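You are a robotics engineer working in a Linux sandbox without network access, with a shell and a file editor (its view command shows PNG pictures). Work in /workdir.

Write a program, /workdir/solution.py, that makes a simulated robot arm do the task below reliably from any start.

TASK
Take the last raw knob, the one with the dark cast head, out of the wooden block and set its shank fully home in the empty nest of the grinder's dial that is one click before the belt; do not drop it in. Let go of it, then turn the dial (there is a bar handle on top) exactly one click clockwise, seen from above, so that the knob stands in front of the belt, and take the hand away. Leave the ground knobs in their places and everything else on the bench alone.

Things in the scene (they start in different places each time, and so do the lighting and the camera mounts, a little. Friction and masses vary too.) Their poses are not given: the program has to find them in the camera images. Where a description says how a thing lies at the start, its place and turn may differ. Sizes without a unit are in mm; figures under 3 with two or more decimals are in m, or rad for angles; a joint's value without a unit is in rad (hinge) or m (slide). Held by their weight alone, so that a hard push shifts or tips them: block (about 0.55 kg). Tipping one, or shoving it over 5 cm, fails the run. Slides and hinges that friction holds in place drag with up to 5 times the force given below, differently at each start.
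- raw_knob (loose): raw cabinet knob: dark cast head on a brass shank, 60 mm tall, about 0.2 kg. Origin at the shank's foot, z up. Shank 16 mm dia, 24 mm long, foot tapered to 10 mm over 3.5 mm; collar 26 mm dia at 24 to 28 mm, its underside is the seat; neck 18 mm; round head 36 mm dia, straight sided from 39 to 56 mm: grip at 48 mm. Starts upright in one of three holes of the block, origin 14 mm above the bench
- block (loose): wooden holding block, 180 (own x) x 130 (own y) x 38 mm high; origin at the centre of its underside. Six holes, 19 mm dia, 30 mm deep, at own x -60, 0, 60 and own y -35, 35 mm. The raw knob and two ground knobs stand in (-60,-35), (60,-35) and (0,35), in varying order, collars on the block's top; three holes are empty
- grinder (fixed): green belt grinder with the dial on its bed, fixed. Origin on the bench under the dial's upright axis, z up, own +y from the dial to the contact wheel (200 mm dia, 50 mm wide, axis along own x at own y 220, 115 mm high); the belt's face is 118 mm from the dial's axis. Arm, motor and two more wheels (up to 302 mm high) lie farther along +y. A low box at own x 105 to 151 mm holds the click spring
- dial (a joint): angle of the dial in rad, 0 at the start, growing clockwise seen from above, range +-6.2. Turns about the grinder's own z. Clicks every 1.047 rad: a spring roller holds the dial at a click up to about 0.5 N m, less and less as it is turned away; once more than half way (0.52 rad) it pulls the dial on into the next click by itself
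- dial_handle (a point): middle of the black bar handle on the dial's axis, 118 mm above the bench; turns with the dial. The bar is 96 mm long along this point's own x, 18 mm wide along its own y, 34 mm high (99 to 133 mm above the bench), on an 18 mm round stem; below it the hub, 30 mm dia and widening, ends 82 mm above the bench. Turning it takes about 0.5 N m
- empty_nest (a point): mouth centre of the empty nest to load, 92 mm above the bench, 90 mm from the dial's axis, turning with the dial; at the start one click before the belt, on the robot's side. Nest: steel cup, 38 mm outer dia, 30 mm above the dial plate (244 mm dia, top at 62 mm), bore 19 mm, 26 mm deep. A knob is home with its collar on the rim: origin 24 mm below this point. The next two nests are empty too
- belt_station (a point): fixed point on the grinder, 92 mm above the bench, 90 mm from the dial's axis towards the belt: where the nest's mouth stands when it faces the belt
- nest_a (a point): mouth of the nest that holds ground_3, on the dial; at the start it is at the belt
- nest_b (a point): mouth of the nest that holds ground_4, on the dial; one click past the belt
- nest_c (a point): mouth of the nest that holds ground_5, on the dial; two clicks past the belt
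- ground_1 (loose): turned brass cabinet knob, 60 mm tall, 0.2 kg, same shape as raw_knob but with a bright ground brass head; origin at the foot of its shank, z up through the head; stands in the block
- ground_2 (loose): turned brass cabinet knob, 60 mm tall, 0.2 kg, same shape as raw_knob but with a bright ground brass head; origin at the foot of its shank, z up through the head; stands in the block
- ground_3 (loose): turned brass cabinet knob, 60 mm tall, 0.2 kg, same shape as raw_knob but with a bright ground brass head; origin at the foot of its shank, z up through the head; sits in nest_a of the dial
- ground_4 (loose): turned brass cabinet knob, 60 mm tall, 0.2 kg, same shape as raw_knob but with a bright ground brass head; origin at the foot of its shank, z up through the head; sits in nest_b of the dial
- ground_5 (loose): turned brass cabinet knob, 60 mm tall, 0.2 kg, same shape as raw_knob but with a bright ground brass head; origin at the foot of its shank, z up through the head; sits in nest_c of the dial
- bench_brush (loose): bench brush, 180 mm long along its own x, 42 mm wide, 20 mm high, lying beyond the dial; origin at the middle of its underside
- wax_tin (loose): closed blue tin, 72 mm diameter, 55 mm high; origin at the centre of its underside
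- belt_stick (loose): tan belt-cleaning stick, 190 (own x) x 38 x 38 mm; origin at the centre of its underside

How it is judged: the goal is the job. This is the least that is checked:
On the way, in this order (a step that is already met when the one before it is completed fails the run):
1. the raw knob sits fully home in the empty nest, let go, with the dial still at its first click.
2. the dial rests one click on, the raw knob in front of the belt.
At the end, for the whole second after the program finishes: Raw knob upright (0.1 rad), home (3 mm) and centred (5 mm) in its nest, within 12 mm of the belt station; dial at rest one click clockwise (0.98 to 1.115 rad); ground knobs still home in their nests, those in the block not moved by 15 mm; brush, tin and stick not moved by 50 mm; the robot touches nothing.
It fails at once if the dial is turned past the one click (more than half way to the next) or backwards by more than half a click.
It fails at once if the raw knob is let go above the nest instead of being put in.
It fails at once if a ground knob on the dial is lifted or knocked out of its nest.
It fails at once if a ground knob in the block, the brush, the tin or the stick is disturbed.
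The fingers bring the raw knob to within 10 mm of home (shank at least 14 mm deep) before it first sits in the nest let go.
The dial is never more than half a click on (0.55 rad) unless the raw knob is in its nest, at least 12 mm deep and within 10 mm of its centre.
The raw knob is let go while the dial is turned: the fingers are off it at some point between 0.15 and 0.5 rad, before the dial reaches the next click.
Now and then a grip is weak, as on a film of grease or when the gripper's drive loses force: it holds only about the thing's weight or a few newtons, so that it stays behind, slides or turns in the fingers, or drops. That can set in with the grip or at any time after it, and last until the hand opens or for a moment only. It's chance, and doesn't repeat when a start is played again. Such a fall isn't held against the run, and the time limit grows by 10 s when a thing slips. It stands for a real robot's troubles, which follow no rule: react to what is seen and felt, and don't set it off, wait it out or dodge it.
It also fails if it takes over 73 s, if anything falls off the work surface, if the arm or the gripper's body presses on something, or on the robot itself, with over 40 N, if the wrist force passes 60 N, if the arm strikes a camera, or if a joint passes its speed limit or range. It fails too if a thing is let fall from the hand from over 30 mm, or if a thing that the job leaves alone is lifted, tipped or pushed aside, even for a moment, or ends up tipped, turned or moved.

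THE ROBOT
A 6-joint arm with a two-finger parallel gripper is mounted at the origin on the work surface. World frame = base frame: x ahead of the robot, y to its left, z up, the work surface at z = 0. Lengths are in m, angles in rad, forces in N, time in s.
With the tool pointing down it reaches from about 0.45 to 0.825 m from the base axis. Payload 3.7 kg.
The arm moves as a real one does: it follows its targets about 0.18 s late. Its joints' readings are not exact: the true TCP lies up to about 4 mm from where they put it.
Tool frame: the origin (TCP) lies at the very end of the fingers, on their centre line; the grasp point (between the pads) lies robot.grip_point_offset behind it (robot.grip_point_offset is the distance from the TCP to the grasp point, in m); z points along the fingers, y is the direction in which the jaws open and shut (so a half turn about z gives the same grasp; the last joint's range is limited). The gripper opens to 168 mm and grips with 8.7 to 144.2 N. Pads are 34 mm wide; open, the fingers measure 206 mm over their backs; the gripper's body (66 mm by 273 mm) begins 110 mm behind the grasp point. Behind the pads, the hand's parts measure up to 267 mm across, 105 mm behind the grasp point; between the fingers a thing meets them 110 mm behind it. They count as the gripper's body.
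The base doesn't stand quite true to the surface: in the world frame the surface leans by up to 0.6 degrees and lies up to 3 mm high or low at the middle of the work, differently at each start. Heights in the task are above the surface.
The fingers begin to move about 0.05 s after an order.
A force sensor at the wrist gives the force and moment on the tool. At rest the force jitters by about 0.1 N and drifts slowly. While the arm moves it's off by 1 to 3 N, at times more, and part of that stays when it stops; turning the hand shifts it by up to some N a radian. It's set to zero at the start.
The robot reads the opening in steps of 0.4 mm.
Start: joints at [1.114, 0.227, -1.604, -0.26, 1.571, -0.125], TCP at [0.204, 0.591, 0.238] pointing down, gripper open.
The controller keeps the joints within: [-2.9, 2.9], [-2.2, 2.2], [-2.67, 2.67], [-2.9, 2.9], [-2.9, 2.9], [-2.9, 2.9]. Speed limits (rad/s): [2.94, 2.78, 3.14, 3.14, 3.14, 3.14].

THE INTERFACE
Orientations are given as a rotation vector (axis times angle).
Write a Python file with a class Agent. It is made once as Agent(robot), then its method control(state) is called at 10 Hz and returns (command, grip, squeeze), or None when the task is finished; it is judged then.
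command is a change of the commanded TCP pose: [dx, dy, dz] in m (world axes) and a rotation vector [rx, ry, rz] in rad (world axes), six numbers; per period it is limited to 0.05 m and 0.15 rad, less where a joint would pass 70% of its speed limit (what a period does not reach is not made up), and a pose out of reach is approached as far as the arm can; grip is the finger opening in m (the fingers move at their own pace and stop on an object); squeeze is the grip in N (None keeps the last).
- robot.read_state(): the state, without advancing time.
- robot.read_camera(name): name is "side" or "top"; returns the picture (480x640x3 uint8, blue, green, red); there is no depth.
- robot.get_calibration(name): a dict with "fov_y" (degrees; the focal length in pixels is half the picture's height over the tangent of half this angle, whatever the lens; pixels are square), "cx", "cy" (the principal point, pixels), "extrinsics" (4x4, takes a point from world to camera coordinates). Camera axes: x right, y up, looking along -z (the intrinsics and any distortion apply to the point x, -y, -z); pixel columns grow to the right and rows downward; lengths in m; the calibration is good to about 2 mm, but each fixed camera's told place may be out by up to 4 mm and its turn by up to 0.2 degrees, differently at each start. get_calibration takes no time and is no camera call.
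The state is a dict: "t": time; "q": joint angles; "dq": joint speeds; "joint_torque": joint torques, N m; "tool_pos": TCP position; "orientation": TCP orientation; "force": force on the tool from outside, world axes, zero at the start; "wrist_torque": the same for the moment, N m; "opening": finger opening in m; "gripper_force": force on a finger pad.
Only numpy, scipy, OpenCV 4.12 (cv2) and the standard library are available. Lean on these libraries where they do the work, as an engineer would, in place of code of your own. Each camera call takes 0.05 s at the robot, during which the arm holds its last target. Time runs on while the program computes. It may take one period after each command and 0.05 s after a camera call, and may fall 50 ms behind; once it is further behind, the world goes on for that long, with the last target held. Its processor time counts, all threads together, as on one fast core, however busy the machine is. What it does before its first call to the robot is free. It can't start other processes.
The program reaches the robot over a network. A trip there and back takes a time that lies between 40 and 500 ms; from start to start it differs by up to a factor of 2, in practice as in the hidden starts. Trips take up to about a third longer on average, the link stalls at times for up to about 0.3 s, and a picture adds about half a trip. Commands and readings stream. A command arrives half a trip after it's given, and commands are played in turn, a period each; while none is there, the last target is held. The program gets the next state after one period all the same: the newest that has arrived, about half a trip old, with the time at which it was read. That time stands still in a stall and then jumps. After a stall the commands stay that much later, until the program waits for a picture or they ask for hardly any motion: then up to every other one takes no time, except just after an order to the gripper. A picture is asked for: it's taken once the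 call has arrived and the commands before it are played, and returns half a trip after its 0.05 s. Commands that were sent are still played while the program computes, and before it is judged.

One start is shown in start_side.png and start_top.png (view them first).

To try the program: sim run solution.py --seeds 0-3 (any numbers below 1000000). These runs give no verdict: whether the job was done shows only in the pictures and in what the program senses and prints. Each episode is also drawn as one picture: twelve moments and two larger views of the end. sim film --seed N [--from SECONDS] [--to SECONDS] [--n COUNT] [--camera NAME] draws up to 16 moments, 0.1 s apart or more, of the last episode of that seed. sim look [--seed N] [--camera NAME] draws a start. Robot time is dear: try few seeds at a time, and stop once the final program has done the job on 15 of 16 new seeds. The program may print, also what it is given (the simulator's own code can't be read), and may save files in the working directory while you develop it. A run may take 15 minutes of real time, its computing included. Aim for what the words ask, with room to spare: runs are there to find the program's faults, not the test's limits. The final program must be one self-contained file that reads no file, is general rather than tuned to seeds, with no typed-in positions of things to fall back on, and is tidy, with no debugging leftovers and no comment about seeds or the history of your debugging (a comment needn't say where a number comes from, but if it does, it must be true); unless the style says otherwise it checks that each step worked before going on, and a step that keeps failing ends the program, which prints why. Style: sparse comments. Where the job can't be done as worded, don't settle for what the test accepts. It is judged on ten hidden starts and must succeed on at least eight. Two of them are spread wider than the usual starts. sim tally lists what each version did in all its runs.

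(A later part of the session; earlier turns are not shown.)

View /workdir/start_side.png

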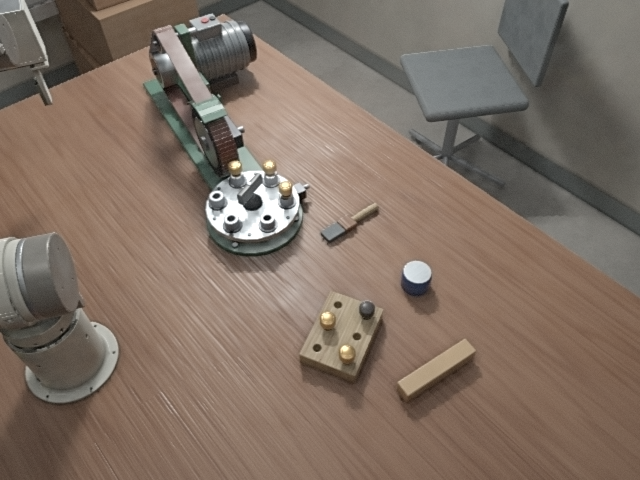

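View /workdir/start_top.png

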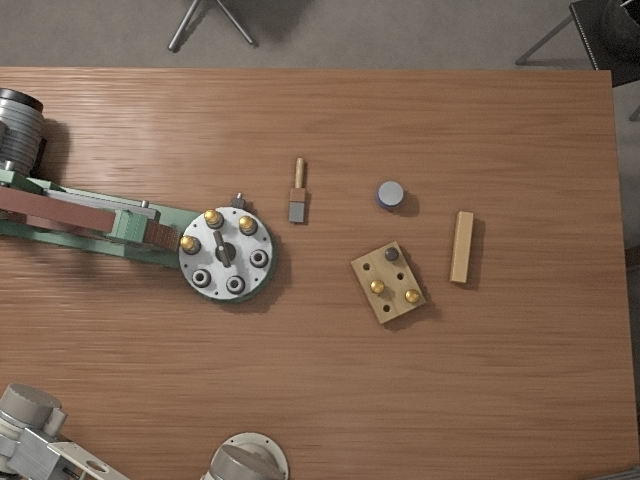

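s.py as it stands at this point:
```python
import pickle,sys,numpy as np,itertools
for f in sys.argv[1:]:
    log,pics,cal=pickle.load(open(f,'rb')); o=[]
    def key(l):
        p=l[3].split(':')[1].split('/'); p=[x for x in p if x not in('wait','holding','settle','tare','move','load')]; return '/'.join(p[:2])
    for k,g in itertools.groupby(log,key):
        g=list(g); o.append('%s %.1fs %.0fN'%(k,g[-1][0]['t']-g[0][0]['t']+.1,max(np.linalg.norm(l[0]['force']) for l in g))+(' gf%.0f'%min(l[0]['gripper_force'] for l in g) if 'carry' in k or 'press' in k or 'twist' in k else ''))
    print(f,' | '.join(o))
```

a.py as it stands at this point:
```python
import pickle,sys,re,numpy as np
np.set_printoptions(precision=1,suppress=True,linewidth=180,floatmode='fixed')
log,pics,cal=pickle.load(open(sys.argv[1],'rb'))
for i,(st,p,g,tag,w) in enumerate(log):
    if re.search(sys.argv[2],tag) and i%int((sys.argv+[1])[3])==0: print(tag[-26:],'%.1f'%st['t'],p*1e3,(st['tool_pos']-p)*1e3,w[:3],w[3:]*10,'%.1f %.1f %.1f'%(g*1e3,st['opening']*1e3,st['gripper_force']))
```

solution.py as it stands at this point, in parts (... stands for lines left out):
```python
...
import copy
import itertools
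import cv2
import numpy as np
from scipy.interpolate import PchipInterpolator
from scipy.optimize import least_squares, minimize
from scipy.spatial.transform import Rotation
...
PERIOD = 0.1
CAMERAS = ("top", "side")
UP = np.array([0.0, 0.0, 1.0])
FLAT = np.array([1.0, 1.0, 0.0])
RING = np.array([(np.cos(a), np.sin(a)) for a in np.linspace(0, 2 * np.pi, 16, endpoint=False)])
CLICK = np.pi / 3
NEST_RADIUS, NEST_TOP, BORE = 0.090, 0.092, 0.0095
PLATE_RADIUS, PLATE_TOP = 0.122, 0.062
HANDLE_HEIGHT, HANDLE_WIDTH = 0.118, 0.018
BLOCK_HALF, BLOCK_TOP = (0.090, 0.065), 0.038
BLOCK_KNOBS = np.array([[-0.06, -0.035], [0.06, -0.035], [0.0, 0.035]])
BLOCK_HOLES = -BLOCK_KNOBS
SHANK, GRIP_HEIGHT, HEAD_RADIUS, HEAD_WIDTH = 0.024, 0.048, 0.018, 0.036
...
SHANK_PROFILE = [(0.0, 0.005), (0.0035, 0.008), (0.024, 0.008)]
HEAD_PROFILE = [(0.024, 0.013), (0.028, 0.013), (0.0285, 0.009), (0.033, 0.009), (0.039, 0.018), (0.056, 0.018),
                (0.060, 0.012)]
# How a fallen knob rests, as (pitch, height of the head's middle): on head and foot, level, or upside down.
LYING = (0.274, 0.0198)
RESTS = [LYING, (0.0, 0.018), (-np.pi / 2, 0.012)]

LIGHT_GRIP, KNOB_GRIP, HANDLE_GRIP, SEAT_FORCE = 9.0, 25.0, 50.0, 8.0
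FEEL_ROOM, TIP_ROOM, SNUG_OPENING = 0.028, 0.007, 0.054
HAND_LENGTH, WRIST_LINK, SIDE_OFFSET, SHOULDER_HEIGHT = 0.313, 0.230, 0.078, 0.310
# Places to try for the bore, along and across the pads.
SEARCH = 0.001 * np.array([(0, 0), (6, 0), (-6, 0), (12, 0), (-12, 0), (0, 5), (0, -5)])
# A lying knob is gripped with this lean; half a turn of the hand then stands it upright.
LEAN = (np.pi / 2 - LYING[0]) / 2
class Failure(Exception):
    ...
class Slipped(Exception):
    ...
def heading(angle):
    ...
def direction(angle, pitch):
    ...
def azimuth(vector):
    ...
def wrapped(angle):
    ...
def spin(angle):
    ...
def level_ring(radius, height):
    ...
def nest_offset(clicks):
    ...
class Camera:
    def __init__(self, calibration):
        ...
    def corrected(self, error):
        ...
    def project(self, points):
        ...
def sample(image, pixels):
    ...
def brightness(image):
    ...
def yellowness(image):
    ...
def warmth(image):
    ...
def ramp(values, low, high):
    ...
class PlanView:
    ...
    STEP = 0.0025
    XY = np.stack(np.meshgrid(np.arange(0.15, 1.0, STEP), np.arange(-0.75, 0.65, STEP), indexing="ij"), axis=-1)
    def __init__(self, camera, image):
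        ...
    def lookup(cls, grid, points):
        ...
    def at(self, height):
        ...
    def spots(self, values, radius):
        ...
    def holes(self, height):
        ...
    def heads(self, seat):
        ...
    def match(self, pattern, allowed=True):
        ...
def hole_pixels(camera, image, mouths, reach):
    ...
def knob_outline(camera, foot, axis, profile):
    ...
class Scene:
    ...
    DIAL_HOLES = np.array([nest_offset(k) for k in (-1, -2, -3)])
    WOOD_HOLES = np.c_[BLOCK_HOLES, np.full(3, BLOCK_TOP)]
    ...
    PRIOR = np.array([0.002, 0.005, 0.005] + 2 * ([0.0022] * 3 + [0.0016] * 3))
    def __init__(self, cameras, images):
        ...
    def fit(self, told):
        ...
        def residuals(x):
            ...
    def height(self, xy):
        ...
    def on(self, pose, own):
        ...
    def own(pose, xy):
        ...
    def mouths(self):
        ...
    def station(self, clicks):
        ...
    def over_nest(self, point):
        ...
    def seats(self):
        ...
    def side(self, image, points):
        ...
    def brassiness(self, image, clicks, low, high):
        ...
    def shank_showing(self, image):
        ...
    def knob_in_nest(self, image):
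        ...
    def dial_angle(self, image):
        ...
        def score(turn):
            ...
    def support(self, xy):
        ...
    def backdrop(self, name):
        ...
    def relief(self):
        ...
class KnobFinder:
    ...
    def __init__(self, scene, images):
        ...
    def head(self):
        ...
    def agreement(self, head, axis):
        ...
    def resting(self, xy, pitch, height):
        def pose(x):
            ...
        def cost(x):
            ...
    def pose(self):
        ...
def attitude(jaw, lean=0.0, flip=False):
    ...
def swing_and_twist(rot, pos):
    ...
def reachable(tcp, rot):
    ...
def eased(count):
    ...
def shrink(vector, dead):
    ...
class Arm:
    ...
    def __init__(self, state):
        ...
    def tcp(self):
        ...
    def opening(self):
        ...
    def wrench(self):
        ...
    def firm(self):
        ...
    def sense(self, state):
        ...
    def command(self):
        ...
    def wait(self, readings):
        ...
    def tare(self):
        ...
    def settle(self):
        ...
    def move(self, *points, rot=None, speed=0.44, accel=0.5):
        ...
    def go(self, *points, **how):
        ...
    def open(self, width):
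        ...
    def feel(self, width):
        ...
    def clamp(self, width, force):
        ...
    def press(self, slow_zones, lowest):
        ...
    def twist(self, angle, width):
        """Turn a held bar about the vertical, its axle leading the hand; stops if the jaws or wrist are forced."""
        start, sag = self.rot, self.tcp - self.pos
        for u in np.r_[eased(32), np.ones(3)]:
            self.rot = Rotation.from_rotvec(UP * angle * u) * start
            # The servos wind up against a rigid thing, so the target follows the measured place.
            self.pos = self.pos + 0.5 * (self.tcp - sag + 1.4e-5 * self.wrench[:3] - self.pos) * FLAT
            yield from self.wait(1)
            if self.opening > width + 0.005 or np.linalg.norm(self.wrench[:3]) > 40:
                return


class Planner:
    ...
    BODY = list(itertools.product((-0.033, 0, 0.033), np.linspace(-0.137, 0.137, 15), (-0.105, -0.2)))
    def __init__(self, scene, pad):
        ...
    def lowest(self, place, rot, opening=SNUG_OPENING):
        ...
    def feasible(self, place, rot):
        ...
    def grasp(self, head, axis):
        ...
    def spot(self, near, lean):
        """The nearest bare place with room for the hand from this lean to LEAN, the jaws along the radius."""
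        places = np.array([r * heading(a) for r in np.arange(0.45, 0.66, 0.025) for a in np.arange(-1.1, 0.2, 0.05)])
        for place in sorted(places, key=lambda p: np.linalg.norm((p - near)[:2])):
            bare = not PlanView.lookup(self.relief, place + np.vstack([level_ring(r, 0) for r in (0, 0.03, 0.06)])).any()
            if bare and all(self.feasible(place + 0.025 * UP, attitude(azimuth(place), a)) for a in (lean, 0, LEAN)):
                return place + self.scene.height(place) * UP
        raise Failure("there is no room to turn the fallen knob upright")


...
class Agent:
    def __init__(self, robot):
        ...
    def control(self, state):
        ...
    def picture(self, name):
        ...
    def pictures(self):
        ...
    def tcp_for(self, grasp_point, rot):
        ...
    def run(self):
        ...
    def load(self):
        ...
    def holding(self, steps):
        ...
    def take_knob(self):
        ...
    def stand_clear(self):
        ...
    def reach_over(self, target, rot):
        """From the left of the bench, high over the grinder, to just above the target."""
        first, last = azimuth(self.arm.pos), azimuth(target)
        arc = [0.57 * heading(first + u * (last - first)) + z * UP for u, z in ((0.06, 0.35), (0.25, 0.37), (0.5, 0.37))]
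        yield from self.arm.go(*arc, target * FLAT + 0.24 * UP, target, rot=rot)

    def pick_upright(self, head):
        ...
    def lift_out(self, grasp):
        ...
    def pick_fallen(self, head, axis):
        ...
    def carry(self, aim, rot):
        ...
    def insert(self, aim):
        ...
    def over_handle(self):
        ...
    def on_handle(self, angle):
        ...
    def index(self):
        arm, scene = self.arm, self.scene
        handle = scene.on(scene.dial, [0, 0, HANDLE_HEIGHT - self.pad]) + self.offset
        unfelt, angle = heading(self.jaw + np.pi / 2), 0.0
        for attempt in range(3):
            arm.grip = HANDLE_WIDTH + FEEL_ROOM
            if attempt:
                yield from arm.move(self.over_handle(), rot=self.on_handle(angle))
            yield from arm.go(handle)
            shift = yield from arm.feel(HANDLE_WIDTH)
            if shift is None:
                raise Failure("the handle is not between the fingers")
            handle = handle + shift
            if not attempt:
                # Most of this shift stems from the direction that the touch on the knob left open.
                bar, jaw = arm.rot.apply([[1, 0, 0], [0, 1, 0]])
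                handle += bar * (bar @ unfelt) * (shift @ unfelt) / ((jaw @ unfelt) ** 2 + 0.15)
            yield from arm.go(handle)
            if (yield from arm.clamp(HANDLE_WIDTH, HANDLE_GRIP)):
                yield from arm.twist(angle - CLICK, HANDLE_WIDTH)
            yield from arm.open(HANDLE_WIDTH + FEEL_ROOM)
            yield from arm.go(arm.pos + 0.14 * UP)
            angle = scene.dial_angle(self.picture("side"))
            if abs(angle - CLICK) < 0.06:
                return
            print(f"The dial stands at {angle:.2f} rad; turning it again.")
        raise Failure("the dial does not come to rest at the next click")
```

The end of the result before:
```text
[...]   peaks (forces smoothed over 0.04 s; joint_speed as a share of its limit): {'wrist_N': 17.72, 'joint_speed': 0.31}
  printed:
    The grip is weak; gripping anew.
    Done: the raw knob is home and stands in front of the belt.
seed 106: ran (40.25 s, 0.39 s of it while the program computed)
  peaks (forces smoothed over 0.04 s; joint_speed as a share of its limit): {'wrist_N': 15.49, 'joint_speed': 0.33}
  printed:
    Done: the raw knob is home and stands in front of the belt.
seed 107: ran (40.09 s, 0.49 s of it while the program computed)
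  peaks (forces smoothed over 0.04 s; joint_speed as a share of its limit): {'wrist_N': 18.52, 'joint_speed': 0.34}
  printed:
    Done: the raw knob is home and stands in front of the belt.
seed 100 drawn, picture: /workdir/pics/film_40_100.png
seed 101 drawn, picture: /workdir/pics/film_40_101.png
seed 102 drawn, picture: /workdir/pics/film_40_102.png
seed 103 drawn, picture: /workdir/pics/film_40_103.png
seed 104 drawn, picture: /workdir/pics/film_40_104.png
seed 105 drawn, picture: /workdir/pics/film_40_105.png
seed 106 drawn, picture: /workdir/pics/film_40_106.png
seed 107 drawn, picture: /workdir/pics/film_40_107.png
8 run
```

```bash
cd /workdir; mv d/r_* old/; cat solution.py wrap.py > dev.py; sim run dev.py --seeds 104 | tail -5; python3 s.py d/r_*; python3 a.py d/r_* 'index/(clamp|twist)' 2| cut -c18-150; mv d/r_* old/
sed 's/1.4e-5 \* self.wrench\[:3\] - self.pos) \* FLAT/2e-5 * self.wrench[:3] - self.pos)/; s/= 9.0, 25.0, 50.0, 8.0/= 9.0, 25.0, 32.0, 8.0/' dev.py > dev2.py; sim run dev2.py --seeds 104,101 | grep -v drawn; python3 s.py d/r_*; for f in d/r_*; do python3 a.py $f 'index/(clamp|twist)' 2| cut -c18-150; done
```

```text
  printed:
    Done: the raw knob is home and stands in front of the belt.
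    /workdir/d/r_610_1245.pkl
seed 104 drawn, picture: /workdir/pics/film_41_104.png
1 run
d/r_610_1245.pkl pick_upright/reach_over 6.4s 4N | pick_upright/go 1.3s 1N | pick_upright/feel 2.3s 0N | pick_upright 0.4s 1N | pick_upright/take_knob 0.6s 2N | pick_upright/lift_out 1.4s 3N | carry/go 2.5s 4N gf25 | insert/press 7.7s 10N gf25 | open 0.6s 13N |  0.9s 2N | go 1.7s 2N | index/go 1.6s 2N | index/feel 2.6s 1N | index/go 0.5s 9N | index/clamp 0.5s 10N | index/twist 3.5s 38N gf50 | index/open 0.4s 28N | index/go 1.6s 3N |  0.1s 0N
 30.6 [612.9 -12.2 106.3] [0.1 0.1 0.1] [0.3 0.1 0.1] [ 0.0 -0.1  0.2] 0.0 21.3 0.0
 30.8 [612.9 -12.2 106.3] [0.0 0.2 0.2] [ 5.2 -0.9 -5.2] [ -0.8 -12.9   1.2] 0.0 18.0 9.0
 31.0 [612.9 -12.2 106.3] [0.0 0.2 0.2] [ 6.4 -1.8 -6.4] [  0.3 -15.2   2.3] 0.0 18.0 49.9
 31.2 [613.0 -12.2 106.3] [-0.0  0.2  0.2] [ 6.3 -1.9 -6.3] [  0.3 -15.4   2.3] 0.0 18.0 49.9
 31.4 [613.0 -12.2 106.3] [-0.0  0.2  0.2] [ 6.1 -1.9 -6.1] [  0.4 -14.1   5.6] 0.0 18.0 50.0
 31.6 [613.0 -12.2 106.3] [-0.0  0.2  0.2] [ 4.6 -1.5 -3.6] [ 1.6 -9.1  5.6] 0.0 18.0 49.9
 31.8 [612.9 -12.1 106.3] [-0.0  0.2  0.2] [ 6.2 -0.3 -5.3] [  3.1 -13.2   5.3] 0.0 18.0 49.9
 32.0 [612.9 -12.0 106.3] [-0.0  0.2  0.2] [ 4.3  1.1 -4.6] [ 4.6 -9.3  5.1] 0.0 18.0 49.9
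 32.2 [612.9 -11.9 106.3] [-0.0  0.2  0.2] [ 3.8  1.9 -4.0] [ 6.6 -6.0  4.5] 0.0 18.0 49.9
 32.4 [612.8 -11.8 106.3] [0.0 0.2 0.2] [ 2.8  3.1 -3.7] [ 8.4 -3.5  3.8] 0.0 18.0 49.8
 32.6 [612.8 -11.6 106.3] [-0.0  0.2  0.2] [ 5.1  3.4 -5.1] [ 8.3 -7.6  2.7] 0.0 18.0 49.8
 32.8 [612.9 -11.5 106.3] [-0.0  0.2  0.2] [ 6.4  3.2 -5.1] [ 7.1 -9.4  1.6] 0.0 18.0 49.8
 33.0 [612.9 -11.3 106.3] [-0.1  0.2  0.2] [10.1  2.3 -6.7] [  6.4 -18.3   0.4] 0.0 18.0 49.8
 33.2 [613.0 -11.2 106.3] [-0.1  0.2  0.2] [ 14.0   2.8 -10.1] [  5.3 -32.0  -0.3] 0.0 18.0 49.9
 33.4 [613.1 -11.0 106.3] [-0.2  0.2  0.2] [ 21.5   1.6 -15.5] [  3.0 -50.9  -1.6] 0.0 18.0 50.0
 33.6 [613.2 -10.9 106.3] [-0.3  0.2  0.2] [ 27.2   1.2 -20.7] [  0.9 -64.8  -2.7] 0.0 18.0 50.0
 33.8 [613.3 -10.8 106.3] [-0.3  0.2  0.2] [ 28.0   1.6 -21.8] [ -1.2 -66.8  -3.3] 0.0 18.0 50.0
 34.0 [613.3 -10.7 106.3] [-0.3  0.2  0.2] [ 23.1   1.3 -19.2] [ -2.6 -55.0  -3.9] 0.0 18.0 50.1
 34.2 [613.3 -10.7 106.3] [-0.2  0.2  0.2] [ 21.9   1.4 -19.1] [ -2.7 -52.4  -4.0] 0.0 18.0 50.1
 34.4 [613.4 -10.6 106.3] [-0.2  0.2  0.2] [ 21.5   0.7 -18.6] [ -3.5 -51.4   1.2] 0.0 18.0 50.1
seed 104: ran (38.18 s, 0.55 s of it while the program computed)
  peaks (forces smoothed over 0.04 s; joint_speed as a share of its limit): {'wrist_N': 28.26, 'joint_speed': 0.32}
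  printed:
    Done: the raw knob is home and stands in front of the belt.
    /workdir/d/r_610_1934.pkl
seed 101: ran (39.29 s, 0.46 s of it while the program computed)
  peaks (forces smoothed over 0.04 s; joint_speed as a share of its limit): {'wrist_N': 24.48, 'joint_speed': 0.33}
  printed:
    Done: the raw knob is home and stands in front of the belt.
    /workdir/d/r_580_1936.pkl
2 run
d/r_580_1936.pkl pick_upright/reach_over 6.2s 6N | pick_upright/go 1.3s 1N | pick_upright/feel 2.7s 1N | pick_upright 0.4s 1N | pick_upright/take_knob 0.8s 3N | pick_upright/lift_out 1.4s 3N | carry/go 2.7s 3N gf25 | insert/press 7.9s 12N gf25 | open 0.5s 13N |  0.9s 1N | go 1.6s 2N | index/go 1.5s 2N | index/feel 3.0s 1N | index/go 0.5s 15N | index/clamp 0.7s 14N | index/twist 3.5s 26N gf32 | index/open 0.5s 17N | index/go 1.7s 3N |  0.1s 2N
d/r_610_1934.pkl pick_upright/reach_over 6.5s 4N | pick_upright/go 1.3s 1N | pick_upright/feel 2.3s 0N | pick_upright 0.4s 1N | pick_upright/take_knob 0.6s 2N | pick_upright/lift_out 1.4s 3N | carry/go 2.5s 5N gf25 | insert/press 7.7s 11N gf25 | open 0.6s 15N |  0.9s 2N | go 1.7s 2N | index/go 1.6s 2N | index/feel 2.6s 1N | index/go 0.5s 8N | index/clamp 0.5s 15N | index/twist 3.5s 28N gf32 | index/open 0.4s 19N | index/go 1.6s 3N |  0.1s 1N
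 31.4 [576.5  63.2 105.2] [0.3 0.6 0.7] [ 0.1  0.7 -0.2] [-0.1  0.0  0.3] 0.0 20.9 0.0
 31.6 [576.5  63.2 105.2] [0.1 0.4 0.6] [ 0.3  0.6 -0.1] [-0.1 -0.1  0.3] 0.0 20.6 0.0
 31.8 [576.5  63.2 105.2] [0.2 0.2 0.6] [10.7  0.3 -6.4] [ -1.7 -29.1   1.3] 0.0 18.0 9.0
 32.0 [576.6  63.2 105.1] [0.1 0.2 0.7] [13.1 -0.0 -8.3] [ -3.6 -35.5   1.5] 0.0 18.0 32.0
 32.2 [576.7  63.2 105.0] [-0.0  0.2  0.7] [12.9  0.1 -8.1] [ -3.5 -35.4   1.5] 0.0 18.0 32.0
 32.4 [576.8  63.2 105.0] [-0.0  0.2  0.7] [13.0  0.0 -8.2] [ -3.5 -35.4   1.4] 0.0 18.0 32.0
 32.6 [576.7  63.2 105.0] [-0.0  0.2  0.7] [11.5  0.0 -7.5] [ -2.5 -32.4   6.1] 0.0 18.0 32.0
 32.8 [576.7  63.3 105.1] [0.0 0.2 0.7] [ 8.0  0.7 -5.3] [ -1.0 -23.1   6.1] 0.0 18.0 32.0
 33.0 [576.6  63.3 105.1] [0.1 0.2 0.7] [ 3.7  0.9 -2.0] [ 0.2 -9.7  5.9] 0.0 18.0 32.0
 33.2 [576.4  63.4 105.2] [0.2 0.2 0.6] [-3.9  1.5  3.7] [2.0 8.5 5.4] 0.0 18.0 32.0
 33.4 [576.3  63.5 105.3] [0.3 0.2 0.5] [-9.0  2.3  7.8] [ 3.5 22.8  4.7] 0.0 18.0 32.0
 33.6 [576.3  63.6 105.2] [0.3 0.2 0.5] [-2.8  3.3  2.8] [5.2 8.2 4.1] 0.0 18.0 32.0
 33.8 [576.4  63.7 105.2] [0.2 0.2 0.6] [ 3.4  3.6 -2.7] [ 6.5 -9.8  2.8] 0.0 18.0 32.0
 34.0 [576.4  63.9 105.1] [0.1 0.2 0.7] [ 5.5  3.3 -4.1] [  5.9 -14.5   1.7] 0.0 18.0 32.0
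 34.2 [576.4  64.0 105.1] [0.1 0.2 0.7] [ 8.1  2.6 -5.7] [  5.3 -21.9   0.5] 0.0 18.0 32.0
 34.4 [576.5  64.1 105.0] [0.0 0.2 0.7] [12.1  2.9 -9.6] [  5.6 -34.6  -0.6] 0.0 18.0 32.0
 34.6 [576.6  64.2 105.0] [-0.1  0.2  0.8] [ 15.9   2.6 -14.1] [  5.5 -45.1  -1.5] 0.0 18.0 32.0
 34.8 [576.7  64.3 104.9] [-0.1  0.2  0.9] [ 17.1   2.3 -14.2] [  4.4 -47.8  -2.3] 0.0 18.0 32.0
 35.0 [576.7  64.4 104.9] [-0.1  0.2  0.8] [ 15.7   1.1 -10.4] [  2.8 -43.2  -3.0] 0.0 18.0 32.0
 35.2 [576.7  64.5 105.0] [-0.0  0.2  0.8] [12.0  1.2 -7.8] [  2.5 -34.3  -3.4] 0.0 18.0 32.0
 35.4 [576.7  64.5 105.0] [-0.0  0.2  0.7] [11.5  0.6 -7.1] [  2.2 -31.8  -3.7] 0.0 18.0 32.0
 30.7 [613.0 -12.2 106.3] [0.1 0.1 0.1] [ 0.1 -0.0  0.2] [-0.0 -0.0  0.0] 0.0 21.3 0.0
 30.9 [613.0 -12.2 106.3] [0.0 0.3 0.2] [ 4.1 -0.5 -4.6] [ -0.5 -10.5   1.3] 0.0 18.0 9.0
 31.1 [613.1 -12.2 106.3] [-0.0  0.3  0.2] [ 5.4 -0.9 -5.7] [  0.8 -13.1   2.3] 0.0 18.0 32.0
 31.3 [613.1 -12.3 106.2] [-0.1  0.3  0.3] [ 5.4 -1.1 -5.9] [  0.8 -13.1   2.2] 0.0 18.0 32.0
 31.5 [613.1 -12.3 106.2] [-0.1  0.3  0.3] [ 5.3 -1.3 -5.7] [  0.6 -12.2   5.7] 0.0 18.0 32.0
 31.7 [613.1 -12.2 106.2] [-0.1  0.3  0.2] [ 2.7  0.4 -3.8] [ 3.1 -5.5  5.4] 0.0 18.0 32.0
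 31.9 [613.0 -12.2 106.3] [-0.0  0.3  0.2] [-0.2  2.0 -1.3] [6.7 2.7 5.4] 0.0 18.0 32.0
 32.1 [613.0 -12.1 106.3] [-0.0  0.3  0.2] [ 0.1  1.7 -2.3] [9.0 1.8 5.2] 0.0 18.0 31.9
 32.3 [613.0 -12.0 106.3] [-0.0  0.3  0.2] [ 0.1  2.5 -3.3] [10.3  1.7  4.7] 0.0 18.0 31.9
 32.5 [612.9 -11.8 106.3] [0.0 0.3 0.2] [-0.6  4.9 -2.9] [12.3  4.4  3.9] 0.0 18.0 31.9
 32.7 [613.0 -11.7 106.3] [-0.0  0.3  0.2] [ 1.7  4.4 -4.1] [11.0  0.1  2.7] 0.0 18.0 31.8
 32.9 [613.0 -11.5 106.3] [-0.0  0.3  0.2] [ 3.2  4.4 -4.4] [10.7 -4.9  1.6] 0.0 18.0 31.9
 33.1 [613.0 -11.4 106.2] [-0.1  0.3  0.3] [ 6.8  3.6 -7.5] [ 10.0 -14.5   0.4] 0.0 18.0 31.9
 33.3 [613.1 -11.3 106.2] [-0.1  0.3  0.3] [ 11.1   3.6 -10.0] [  8.5 -28.2  -0.8] 0.0 18.0 31.9
 33.5 [613.3 -11.1 106.1] [-0.2  0.3  0.4] [ 16.3   3.4 -14.9] [  6.6 -42.1  -1.7] 0.0 18.0 32.0
 33.7 [613.4 -11.0 106.0] [-0.3  0.3  0.5] [ 20.5   2.8 -19.2] [  4.6 -53.8  -2.8] 0.0 18.0 32.0
 33.9 [613.4 -10.9 106.1] [-0.3  0.3  0.5] [ 17.0   2.9 -13.8] [  2.8 -42.6  -3.4] 0.0 18.0 32.0
 34.1 [613.4 -10.8 106.1] [-0.2  0.3  0.4] [ 12.5   2.7 -12.2] [  2.7 -32.2  -3.8] 0.0 18.0 32.0
 34.3 [613.4 -10.8 106.1] [-0.2  0.3  0.4] [ 14.0   2.5 -13.1] [  1.9 -35.2  -4.2] 0.0 18.0 32.1
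 34.5 [613.5 -10.8 106.1] [-0.3  0.3  0.4] [ 14.7   1.7 -13.7] [  0.8 -36.3   2.7] 0.0 18.0 32.1
```

```bash
cd /workdir; python3 - <<'E'
s=open('solution.py').read()
def rep(a,b,n=1):
    global s
    assert s.count(a)==n,(a,s.count(a)); s=s.replace(a,b)
rep("1.4e-5 * self.wrench[:3] - self.pos) * FLAT","2e-5 * self.wrench[:3] - self.pos)")
rep("= 9.0, 25.0, 50.0, 8.0","= 9.0, 25.0, 32.0, 8.0")
rep("arm.clamp(HANDLE_WIDTH, HANDLE_GRIP)","arm.clamp(HANDLE_WIDTH, HANDLE_GRIP * (1 + attempt))")
rep('''            bare = not PlanView.lookup(self.relief, place + np.vstack([level_ring(r, 0) for r in (0, 0.03, 0.06)])).any()
''','''            bare = not PlanView.lookup(self.relief, place + around).any()
''')
rep("        for place in sorted(places","        around = np.vstack([level_ring(r, 0) for r in (0, 0.03, 0.06)])\n        for place in sorted(places")
rep('''        arc = [0.57 * heading(first + u * (last - first)) + z * UP for u, z in ((0.06, 0.35), (0.25, 0.37), (0.5, 0.37))]
''','''        arc = [0.57 * heading(first + share * (last - first)) + height * UP
               for share, height in ((0.06, 0.35), (0.25, 0.37), (0.5, 0.37))]
''')
open('solution.py','w').write(s)
E
awk 'length>120' solution.py; sed -n '/^# The job/,$p' solution.py; sim run solution.py --seeds 200-207 | grep -v -e drawn -e printed
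```

```text
# The job

class Agent:
    def __init__(self, robot):
        self.robot, self.pad = robot, robot.grip_point_offset
        self.arm = self.scene = self.plan = self.jaw = None
        # Where the arm finds things, less where the cameras see them.
        self.offset = np.zeros(3)
        self.job = self.run()

    def control(self, state):
        if self.arm is None:
            self.arm = Arm(state)
        self.arm.sense(state)
        try:
            next(self.job)
        except StopIteration:
            return None
        return self.arm.command()

    def picture(self, name):
        return self.robot.read_camera(name).astype(np.float32)

    def pictures(self):
        return {name: self.picture(name) for name in CAMERAS}

    def tcp_for(self, grasp_point, rot):
        return grasp_point + self.pad * rot.apply(UP)

    def run(self):
        try:
            self.scene = Scene({name: Camera(self.robot.get_calibration(name)) for name in CAMERAS}, self.pictures())
            self.plan = Planner(self.scene, self.pad)
            # This heading clears the contact wheel and lets the side camera look between the fingers.
            self.jaw = min(self.scene.dial[2], 0) - 0.15
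            yield from self.load()
            yield from self.index()
            print("Done: the raw knob is home and stands in front of the belt.")
        except Failure as why:
            print(f"Stopped: {why}.")

    def load(self):
        arm, scene = self.arm, self.scene
        head, axis, released = scene.seats()[0] + GRIP_HEIGHT * UP, UP, False
        for attempt in range(4):
            try:
                if attempt:
                    yield from self.stand_clear()
                    head, axis = KnobFinder(scene, self.pictures()).pose()
                    if released and scene.over_nest(head):
                        yield from self.reach_over(self.over_handle(), self.on_handle(0))
                        return
                released = False
                if axis[2] > 0.99:
                    rot, lever = yield from self.pick_upright(head)
                else:
                    rot, lever = yield from self.pick_fallen(head, axis)
                aim = scene.station(-1) + self.offset + lever
                if not scene.over_nest(head):
                    yield from self.holding(self.carry(aim, rot))
                yield from self.holding(self.insert(aim))
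                yield from arm.open(SNUG_OPENING)
                released = True
                yield from arm.move(arm.pos + 0.075 * UP)
                yield from arm.go(self.over_handle(), rot=self.on_handle(0))
                if scene.knob_in_nest(self.picture("side")):
                    return
                raise Slipped("the knob is not to be seen in the nest")
            except Slipped as why:
                print(f"At {arm.state['t']:.1f} s {why}; looking for it.")
        raise Failure("the raw knob slips every time")

    def holding(self, steps):
        for _ in steps:
            yield
            if abs(self.arm.opening - HEAD_WIDTH) > 0.004:
                raise Slipped("the knob slipped from the fingers")

    def take_knob(self):
        if not (yield from self.arm.clamp(HEAD_WIDTH, KNOB_GRIP)):
            raise Slipped("the grip on the knob does not hold")

    def stand_clear(self):
        arm = self.arm
        yield from arm.move(arm.pos + 0.03 * UP)
        arm.grip = HEAD_WIDTH + FEEL_ROOM
        yield from arm.go(arm.pos * FLAT + 0.3 * UP, 0.55 * heading(0.35) + 0.37 * UP, 0.55 * heading(0.7) + 0.38 * UP,
                          rot=attitude(self.jaw))

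    def reach_over(self, target, rot):
        """From the left of the bench, high over the grinder, to just above the target."""
        first, last = azimuth(self.arm.pos), azimuth(target)
        arc = [0.57 * heading(first + share * (last - first)) + height * UP
               for share, height in ((0.06, 0.35), (0.25, 0.37), (0.5, 0.37))]
        yield from self.arm.go(*arc, target * FLAT + 0.24 * UP, target, rot=rot)

    def pick_upright(self, head):
        """Gives the attitude that holds the knob upright, and the TCP's place from its foot."""
        arm, rot = self.arm, attitude(self.jaw)
        arm.grip = HEAD_WIDTH + FEEL_ROOM
        # The head is gripped higher up if something stands under the open fingers.
        higher = np.clip(self.plan.lowest(head, rot, arm.grip) + self.scene.height(head) - head[2], 0, 0.01)
        grasp = self.tcp_for(head + self.offset + higher * UP, rot)
        yield from self.reach_over(grasp + 0.05 * UP, rot)
        yield from arm.go(grasp)
        shift = yield from arm.feel(HEAD_WIDTH)
        if shift is None:
            raise Slipped("the knob is not between the fingers")
        self.offset += shift
        grasp = grasp + shift
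        yield from arm.move(grasp)
        yield from arm.wait(2)
        for _ in range(3):
            yield from self.take_knob()
            if self.scene.over_nest(head) or (yield from self.lift_out(grasp)):
                return rot, (GRIP_HEIGHT + higher - self.pad) * UP
            yield from arm.open(HEAD_WIDTH + 0.012)
            yield from arm.go(grasp)
        raise Failure("the grip on the knob is weak every time")

    def lift_out(self, grasp):
        """Lifts the knob out of its hole; if the grip weakens on the way, puts it back and gives False."""
        arm = self.arm
        top = grasp * FLAT + (self.scene.station(-1)[2] + GRIP_HEIGHT - self.pad + 0.03) * UP
        for _ in self.holding(arm.move(top, accel=0.3)):
            yield
            if not arm.firm:
                print("The grip has weakened; putting the knob back.")
                yield from self.holding(arm.go(grasp + min(arm.tcp[2] - grasp[2], 0.04) * UP))
                yield from self.holding(arm.press([(grasp[2] - 0.01, grasp[2] + 0.006)], grasp[2]))
                return False
        return True

    def pick_fallen(self, head, axis):
        """Lays the knob down in a known way and grips it with a lean; gives the same as pick_upright."""
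        arm, plan = self.arm, self.plan
        point, rot = plan.grasp(head, axis)
        held_head, held_axis = rot.inv().apply([head - point, axis])
        angle = np.arccos(held_axis[2])
        lean = max(angle - np.pi / 2 - LYING[0] - 0.1, -LEAN)
        pitch = angle - np.pi / 2 - lean
        spot = plan.spot(head, lean)
        grasp = self.tcp_for(point + self.offset, rot)
        arm.grip = SNUG_OPENING
        yield from self.reach_over(grasp + 0.05 * UP, rot)
        yield from arm.go(grasp, accel=0.3)
        yield from self.take_knob()

        # The knob is laid foot first, its head to the right along the circle round the base.
        jaw = azimuth(spot)
        headward = heading(jaw - np.pi / 2)
        flip = attitude(jaw, lean).apply(held_axis) @ direction(jaw - np.pi / 2, pitch) < 0.99
        lay = attitude(jaw, lean, flip)
        head = lay.apply(held_head)
        below = max(r * np.cos(pitch) + (GRIP_HEIGHT - z) * np.sin(pitch) for z, r in SHANK_PROFILE + HEAD_PROFILE)
        down = self.tcp_for(spot + self.offset + max(below - head[2] + 0.001, plan.lowest(spot, lay)) * UP, lay)
        clear = max(grasp[2] + 0.07, 0.125)
        yield from self.holding(arm.move(grasp * FLAT + clear * UP))
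        yield from self.holding(arm.move(down * FLAT + clear * UP, rot=lay))
        yield from self.holding(arm.go(down + 0.008 * UP))
        yield from self.holding(arm.go(down, speed=0.015))
        yield from arm.open(HEAD_WIDTH + 0.01)

        toppled = 0.014 * max(LYING[0] - pitch, 0)
        centre = spot + self.offset + (head @ headward - toppled) * headward
        rot = attitude(jaw, LEAN, flip)
        grasp = self.tcp_for(centre + plan.lowest(spot, rot) * UP, rot)
        yield from arm.move(grasp + 0.003 * UP, rot=rot)
        yield from arm.go(grasp)
        yield from self.take_knob()
        foot = centre + LYING[1] * UP - GRIP_HEIGHT * direction(jaw - np.pi / 2, LYING[0])
        mouth = self.scene.station(-1) + self.offset
        for turn in np.arange(self.jaw, self.scene.dial[2] + 0.6, 0.05):
            upright = attitude(turn, LEAN, not flip)
            lever = (upright * rot.inv()).apply(grasp - foot)
            if all(reachable(mouth + lever + z * UP, upright) for z in (-SHANK, 0.03)):
                yield from self.holding(arm.move(grasp * FLAT + (mouth[2] + lever[2] + 0.03) * UP))
                return upright, lever
        raise Failure("the leaning hand cannot reach the nest")

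    def carry(self, aim, rot):
        above = aim + 0.03 * UP
        # Round the dial rather than over it, as widely as the arm's reach allows.
        detours = [above + spin(self.scene.dial[2]) @ [x, -0.13, 0] for x in np.linspace(-0.08, -0.02, 7)]
        detour = next((point for point in detours if reachable(point, rot)), detours[-1])
        yield from self.arm.go(detour, above, rot=rot, accel=0.4)

    def insert(self, aim):
        """Brings the shank home; aim is the TCP's place with the foot in the nest's mouth."""
        arm, rim, home = self.arm, aim[2], aim[2] - SHANK
        leaning = arm.rot.apply(UP)[2] > -0.95
        doubt = 0.013 if leaning else 0.008
        zones = [(rim - doubt, rim + doubt), (home - 0.03, home + doubt)]
        jaw = azimuth(arm.rot.apply([0, 1, 0]))
        for along, across in SEARCH:
            if along or across:
                print("The shank is not in the bore; trying beside it.")
                aside = along * heading(jaw + np.pi / 2) + across * heading(jaw)
                yield from arm.move(arm.pos * FLAT + (max(arm.tcp[2], rim - 0.004) + 0.004) * UP)
                yield from arm.go((aim + aside) * FLAT + arm.pos[2] * UP)
            yield from arm.press(zones, home - doubt)
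            miss = abs(arm.tcp[2] - home)
            if leaning:
                # A leaning hand hides the knob from the cameras.
                seated = miss < 0.011
            else:
                # The knob may have slid in the fingers, so the picture has its say as well as the depth.
                seated = self.scene.shank_showing(self.picture("side")) < (0.26 if miss < 0.01 else 0.2)
            if seated:
                if not leaning:
                    self.offset += (arm.pos - aim) * FLAT
                return
        raise Failure("the shank does not go into the nest")

    def over_handle(self):
        return self.scene.on(self.scene.dial, [0, 0, 0.18]) + self.offset

    def on_handle(self, angle):
        """Jaws across the bar, which at the start points at the nest one click past the belt."""
        return attitude(self.scene.dial[2] - CLICK - angle)

    def index(self):
        arm, scene = self.arm, self.scene
        handle = scene.on(scene.dial, [0, 0, HANDLE_HEIGHT - self.pad]) + self.offset
        unfelt, angle = heading(self.jaw + np.pi / 2), 0.0
        for attempt in range(3):
            arm.grip = HANDLE_WIDTH + FEEL_ROOM
            if attempt:
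                yield from arm.move(self.over_handle(), rot=self.on_handle(angle))
            yield from arm.go(handle)
            shift = yield from arm.feel(HANDLE_WIDTH)
            if shift is None:
                raise Failure("the handle is not between the fingers")
            handle = handle + shift
            if not attempt:
                # Most of this shift stems from the direction that the touch on the knob left open.
                bar, jaw = arm.rot.apply([[1, 0, 0], [0, 1, 0]])
                handle += bar * (bar @ unfelt) * (shift @ unfelt) / ((jaw @ unfelt) ** 2 + 0.15)
            yield from arm.go(handle)
            if (yield from arm.clamp(HANDLE_WIDTH, HANDLE_GRIP * (1 + attempt))):
                yield from arm.twist(angle - CLICK, HANDLE_WIDTH)
            yield from arm.open(HANDLE_WIDTH + FEEL_ROOM)
            yield from arm.go(arm.pos + 0.14 * UP)
            angle = scene.dial_angle(self.picture("side"))
            if abs(angle - CLICK) < 0.06:
                return
            print(f"The dial stands at {angle:.2f} rad; turning it again.")
        raise Failure("the dial does not come to rest at the next click")
seed 200: ran (38.93 s, 0.49 s of it while the program computed)
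  peaks (forces smoothed over 0.04 s; joint_speed as a share of its limit): {'wrist_N': 15.32, 'joint_speed': 0.3}
    Done: the raw knob is home and stands in front of the belt.
seed 201: ran (39.68 s, 0.49 s of it while the program computed)
  peaks (forces smoothed over 0.04 s; joint_speed as a share of its limit): {'wrist_N': 27.43, 'joint_speed': 0.35}
    Done: the raw knob is home and stands in front of the belt.
seed 202: ran (39.81 s, 0.45 s of it while the program computed)
  peaks (forces smoothed over 0.04 s; joint_speed as a share of its limit): {'wrist_N': 20.23, 'joint_speed': 0.33}
    Done: the raw knob is home and stands in front of the belt.
seed 203: ran (41.67 s, 0.54 s of it while the program computed)
  peaks (forces smoothed over 0.04 s; joint_speed as a share of its limit): {'wrist_N': 16.05, 'joint_speed': 0.32}
    Done: the raw knob is home and stands in front of the belt.
seed 204: ran (38.88 s, 0.43 s of it while the program computed)
  peaks (forces smoothed over 0.04 s; joint_speed as a share of its limit): {'wrist_N': 17.09, 'joint_speed': 0.33}
    Done: the raw knob is home and stands in front of the belt.
seed 205: ran (38.49 s, 0.49 s of it while the program computed)
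  peaks (forces smoothed over 0.04 s; joint_speed as a share of its limit): {'wrist_N': 18.49, 'joint_speed': 0.31}
    Done: the raw knob is home and stands in front of the belt.
seed 206: ran (39.08 s, 0.42 s of it while the program computed)
  peaks (forces smoothed over 0.04 s; joint_speed as a share of its limit): {'wrist_N': 25.46, 'joint_speed': 0.32}
    Done: the raw knob is home and stands in front of the belt.
seed 207: ran (39.04 s, 0.47 s of it while the program computed)
  peaks (forces smoothed over 0.04 s; joint_speed as a share of its limit): {'wrist_N': 22.2, 'joint_speed': 0.34}
    Done: the raw knob is home and stands in front of the belt.
8 run
```

```bash
cd /workdir; sim run solution.py --seeds 208-215 | grep -v -e drawn -e printed; sim tally | tail -3; python3 - <<'E'
import cv2,glob,numpy as np
T=[]
for s in range(200,216):
    im=cv2.imread(glob.glob(f'/workdir/pics/film_*_{s}.png')[0])[675:,600:]
    z=cv2.resize(im[90:380,150:450],None,fx=1.5,fy=1.5,interpolation=cv2.INTER_CUBIC);cv2.putText(z,str(s),(5,25),0,.8,(0,255,255),2);T.append(z)
cv2.imwrite('/workdir/pics/z.png',np.vstack([np.hstack(T[i:i+4]) for i in range(0,16,4)]))
E
```

View /workdir/pics/z.png

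```text
seed 208: ran (38.74 s, 0.4 s of it while the program computed)
  peaks (forces smoothed over 0.04 s; joint_speed as a share of its limit): {'wrist_N': 24.32, 'joint_speed': 0.34}
    Done: the raw knob is home and stands in front of the belt.
seed 209: ran (39.98 s, 0.44 s of it while the program computed)
  peaks (forces smoothed over 0.04 s; joint_speed as a share of its limit): {'wrist_N': 20.21, 'joint_speed': 0.32}
    Done: the raw knob is home and stands in front of the belt.
seed 210: ran (39.48 s, 0.41 s of it while the program computed)
  peaks (forces smoothed over 0.04 s; joint_speed as a share of its limit): {'wrist_N': 23.09, 'joint_speed': 0.33}
    Done: the raw knob is home and stands in front of the belt.
seed 211: ran (41.87 s, 0.39 s of it while the program computed)
  peaks (forces smoothed over 0.04 s; joint_speed as a share of its limit): {'wrist_N': 13.25, 'joint_speed': 0.32}
    Done: the raw knob is home and stands in front of the belt.
seed 212: ran (40.14 s, 0.47 s of it while the program computed)
  peaks (forces smoothed over 0.04 s; joint_speed as a share of its limit): {'wrist_N': 25.75, 'joint_speed': 0.32}
    Done: the raw knob is home and stands in front of the belt.
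seed 213: ran (42.02 s, 0.41 s of it while the program computed)
  peaks (forces smoothed over 0.04 s; joint_speed as a share of its limit): {'wrist_N': 19.52, 'joint_speed': 0.32}
    Done: the raw knob is home and stands in front of the belt.
seed 214: ran (38.33 s, 0.46 s of it while the program computed)
  peaks (forces smoothed over 0.04 s; joint_speed as a share of its limit): {'wrist_N': 20.73, 'joint_speed': 0.3}
    Done: the raw knob is home and stands in front of the belt.
seed 215: ran (40.0 s, 0.49 s of it while the program computed)
  peaks (forces smoothed over 0.04 s; joint_speed as a share of its limit): {'wrist_N': 23.94, 'joint_speed': 0.32}
    Done: the raw knob is home and stands in front of the belt.
8 run
version 12, dev.py: 1 runs, on seeds 104; peak wrist force 38 N, highest fall 0 mm, largest shift of a thing to be left alone 0 mm
version 13, dev2.py: 2 runs, on seeds 101,104; peak wrist force 28 N, highest fall 0 mm, largest shift of a thing to be left alone 0 mm
version 14, solution.py as it stands: 16 runs, on seeds 200-215; peak wrist force 27 N, highest fall 0 mm, largest shift of a thing to be left alone 0 mm
```

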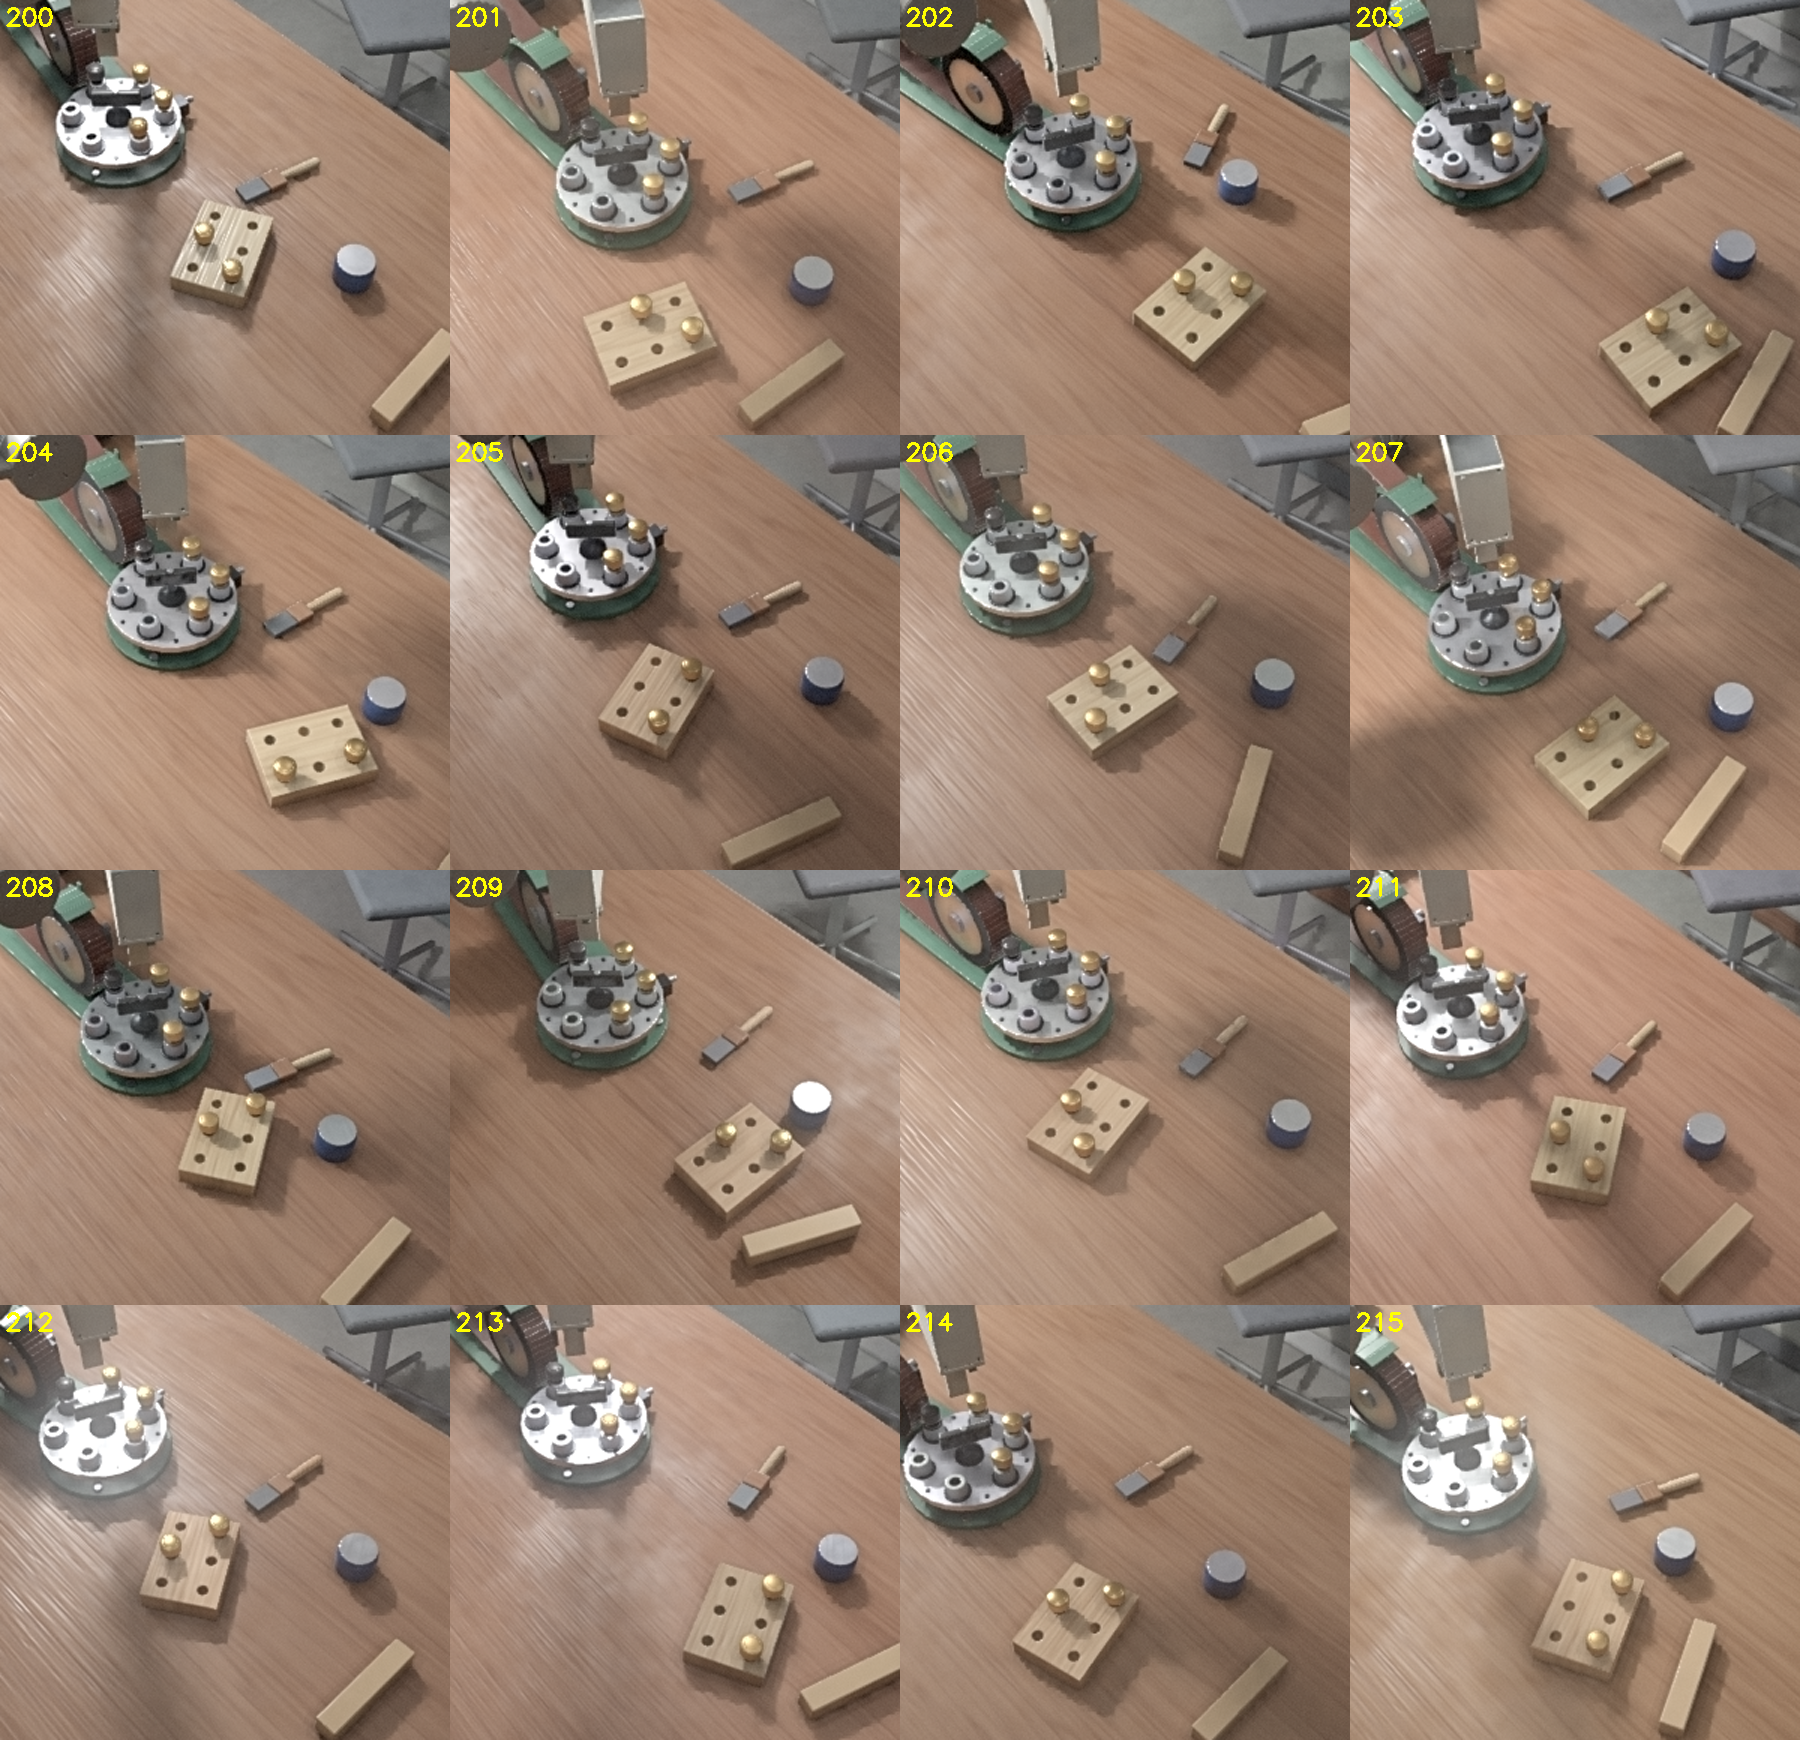

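```bash
cd /workdir; cat > mock.py <<'E'
import pickle,glob
from solution import *
for f in sorted(glob.glob('drops/r_*')):
    log,pics,cal=pickle.load(open(f,'rb'))
    if len(pics)<4 or pics[2][1]!='top': continue
    im=lambda P:{n:i.astype(np.float32) for _,n,_,i in P}
    class R: grip_point_offset=.0115
    A=Agent(R);A.scene=Scene({n:Camera(cal[n]) for n in cal},im(pics[:2]));A.plan=Planner(A.scene,A.pad);A.jaw=min(A.scene.dial[2],0)-.15
    st=dict(pics[2][2]);a=A.arm=Arm(st);h,u=KnobFinder(A.scene,im(pics[2:4])).pose()
    def job():
        rot,lever=yield from (A.pick_upright(h) if u[2]>.99 else A.pick_fallen(h,u))
        yield from A.carry(A.scene.station(-1)+lever,rot)
    n=0;mx=np.zeros(2)
    try:
        for _ in job():
            c,g,s=a.command();n+=1;mx=np.maximum(mx,[np.linalg.norm(c[:3]),np.linalg.norm(c[3:])])
            st=dict(st,t=st['t']+.1,tool_pos=a.pos,orientation=a.rot.as_rotvec(),dq=np.zeros(6),opening=max(g,.0355),gripper_force=s*(g<.0355));a.sense(st)
        print(f,u.round(1),'ok',n/10,mx.round(3))
    except Failure as e: print(f,u.round(1),e)
E
python3 mock.py; grep -n -i -e seed -e 'open(' solution.py | grep -v -e 'arm.open' -e 'self.open' -e 'def open'; wc -l solution.py
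```

```text
drops/r_488_12242.pkl [-0.7  0.6  0.3] ok 19.9 [0.043 0.129]
drops/r_488_17828.pkl [-0.6  0.7  0.3] ok 20.0 [0.043 0.129]
drops/r_488_21774.pkl [-0.6  0.7  0.3] ok 20.0 [0.043 0.125]
drops/r_500_12239.pkl [-0.2  1.   0. ] ok 21.6 [0.043 0.125]
drops/r_500_17834.pkl [ 0.2 -1.   0. ] the raw knob has fallen where the hand cannot get at it
drops/r_500_21777.pkl [ 0.2 -0.9  0.3] ok 17.9 [0.044 0.125]
drops/r_565_13507.pkl [-0.7  0.6  0.3] ok 19.6 [0.039 0.124]
drops/r_565_21778.pkl [ 0.  0. -1.] the raw knob has fallen where the hand cannot get at it
drops/r_624_12238.pkl [ 0.  0. -1.] ok 20.6 [0.043 0.123]
drops/r_624_17833.pkl [ 0.  0. -1.] the raw knob has fallen where the hand cannot get at it
drops/r_624_21772.pkl [ 0.2 -0.9  0.3] the raw knob has fallen where the hand cannot get at it
drops/r_630_12241.pkl [0. 0. 1.] ok 12.9 [0.043 0.   ]
drops/r_635_13318.pkl [0. 0. 1.] ok 13.9 [0.044 0.   ]
876 solution.py
```

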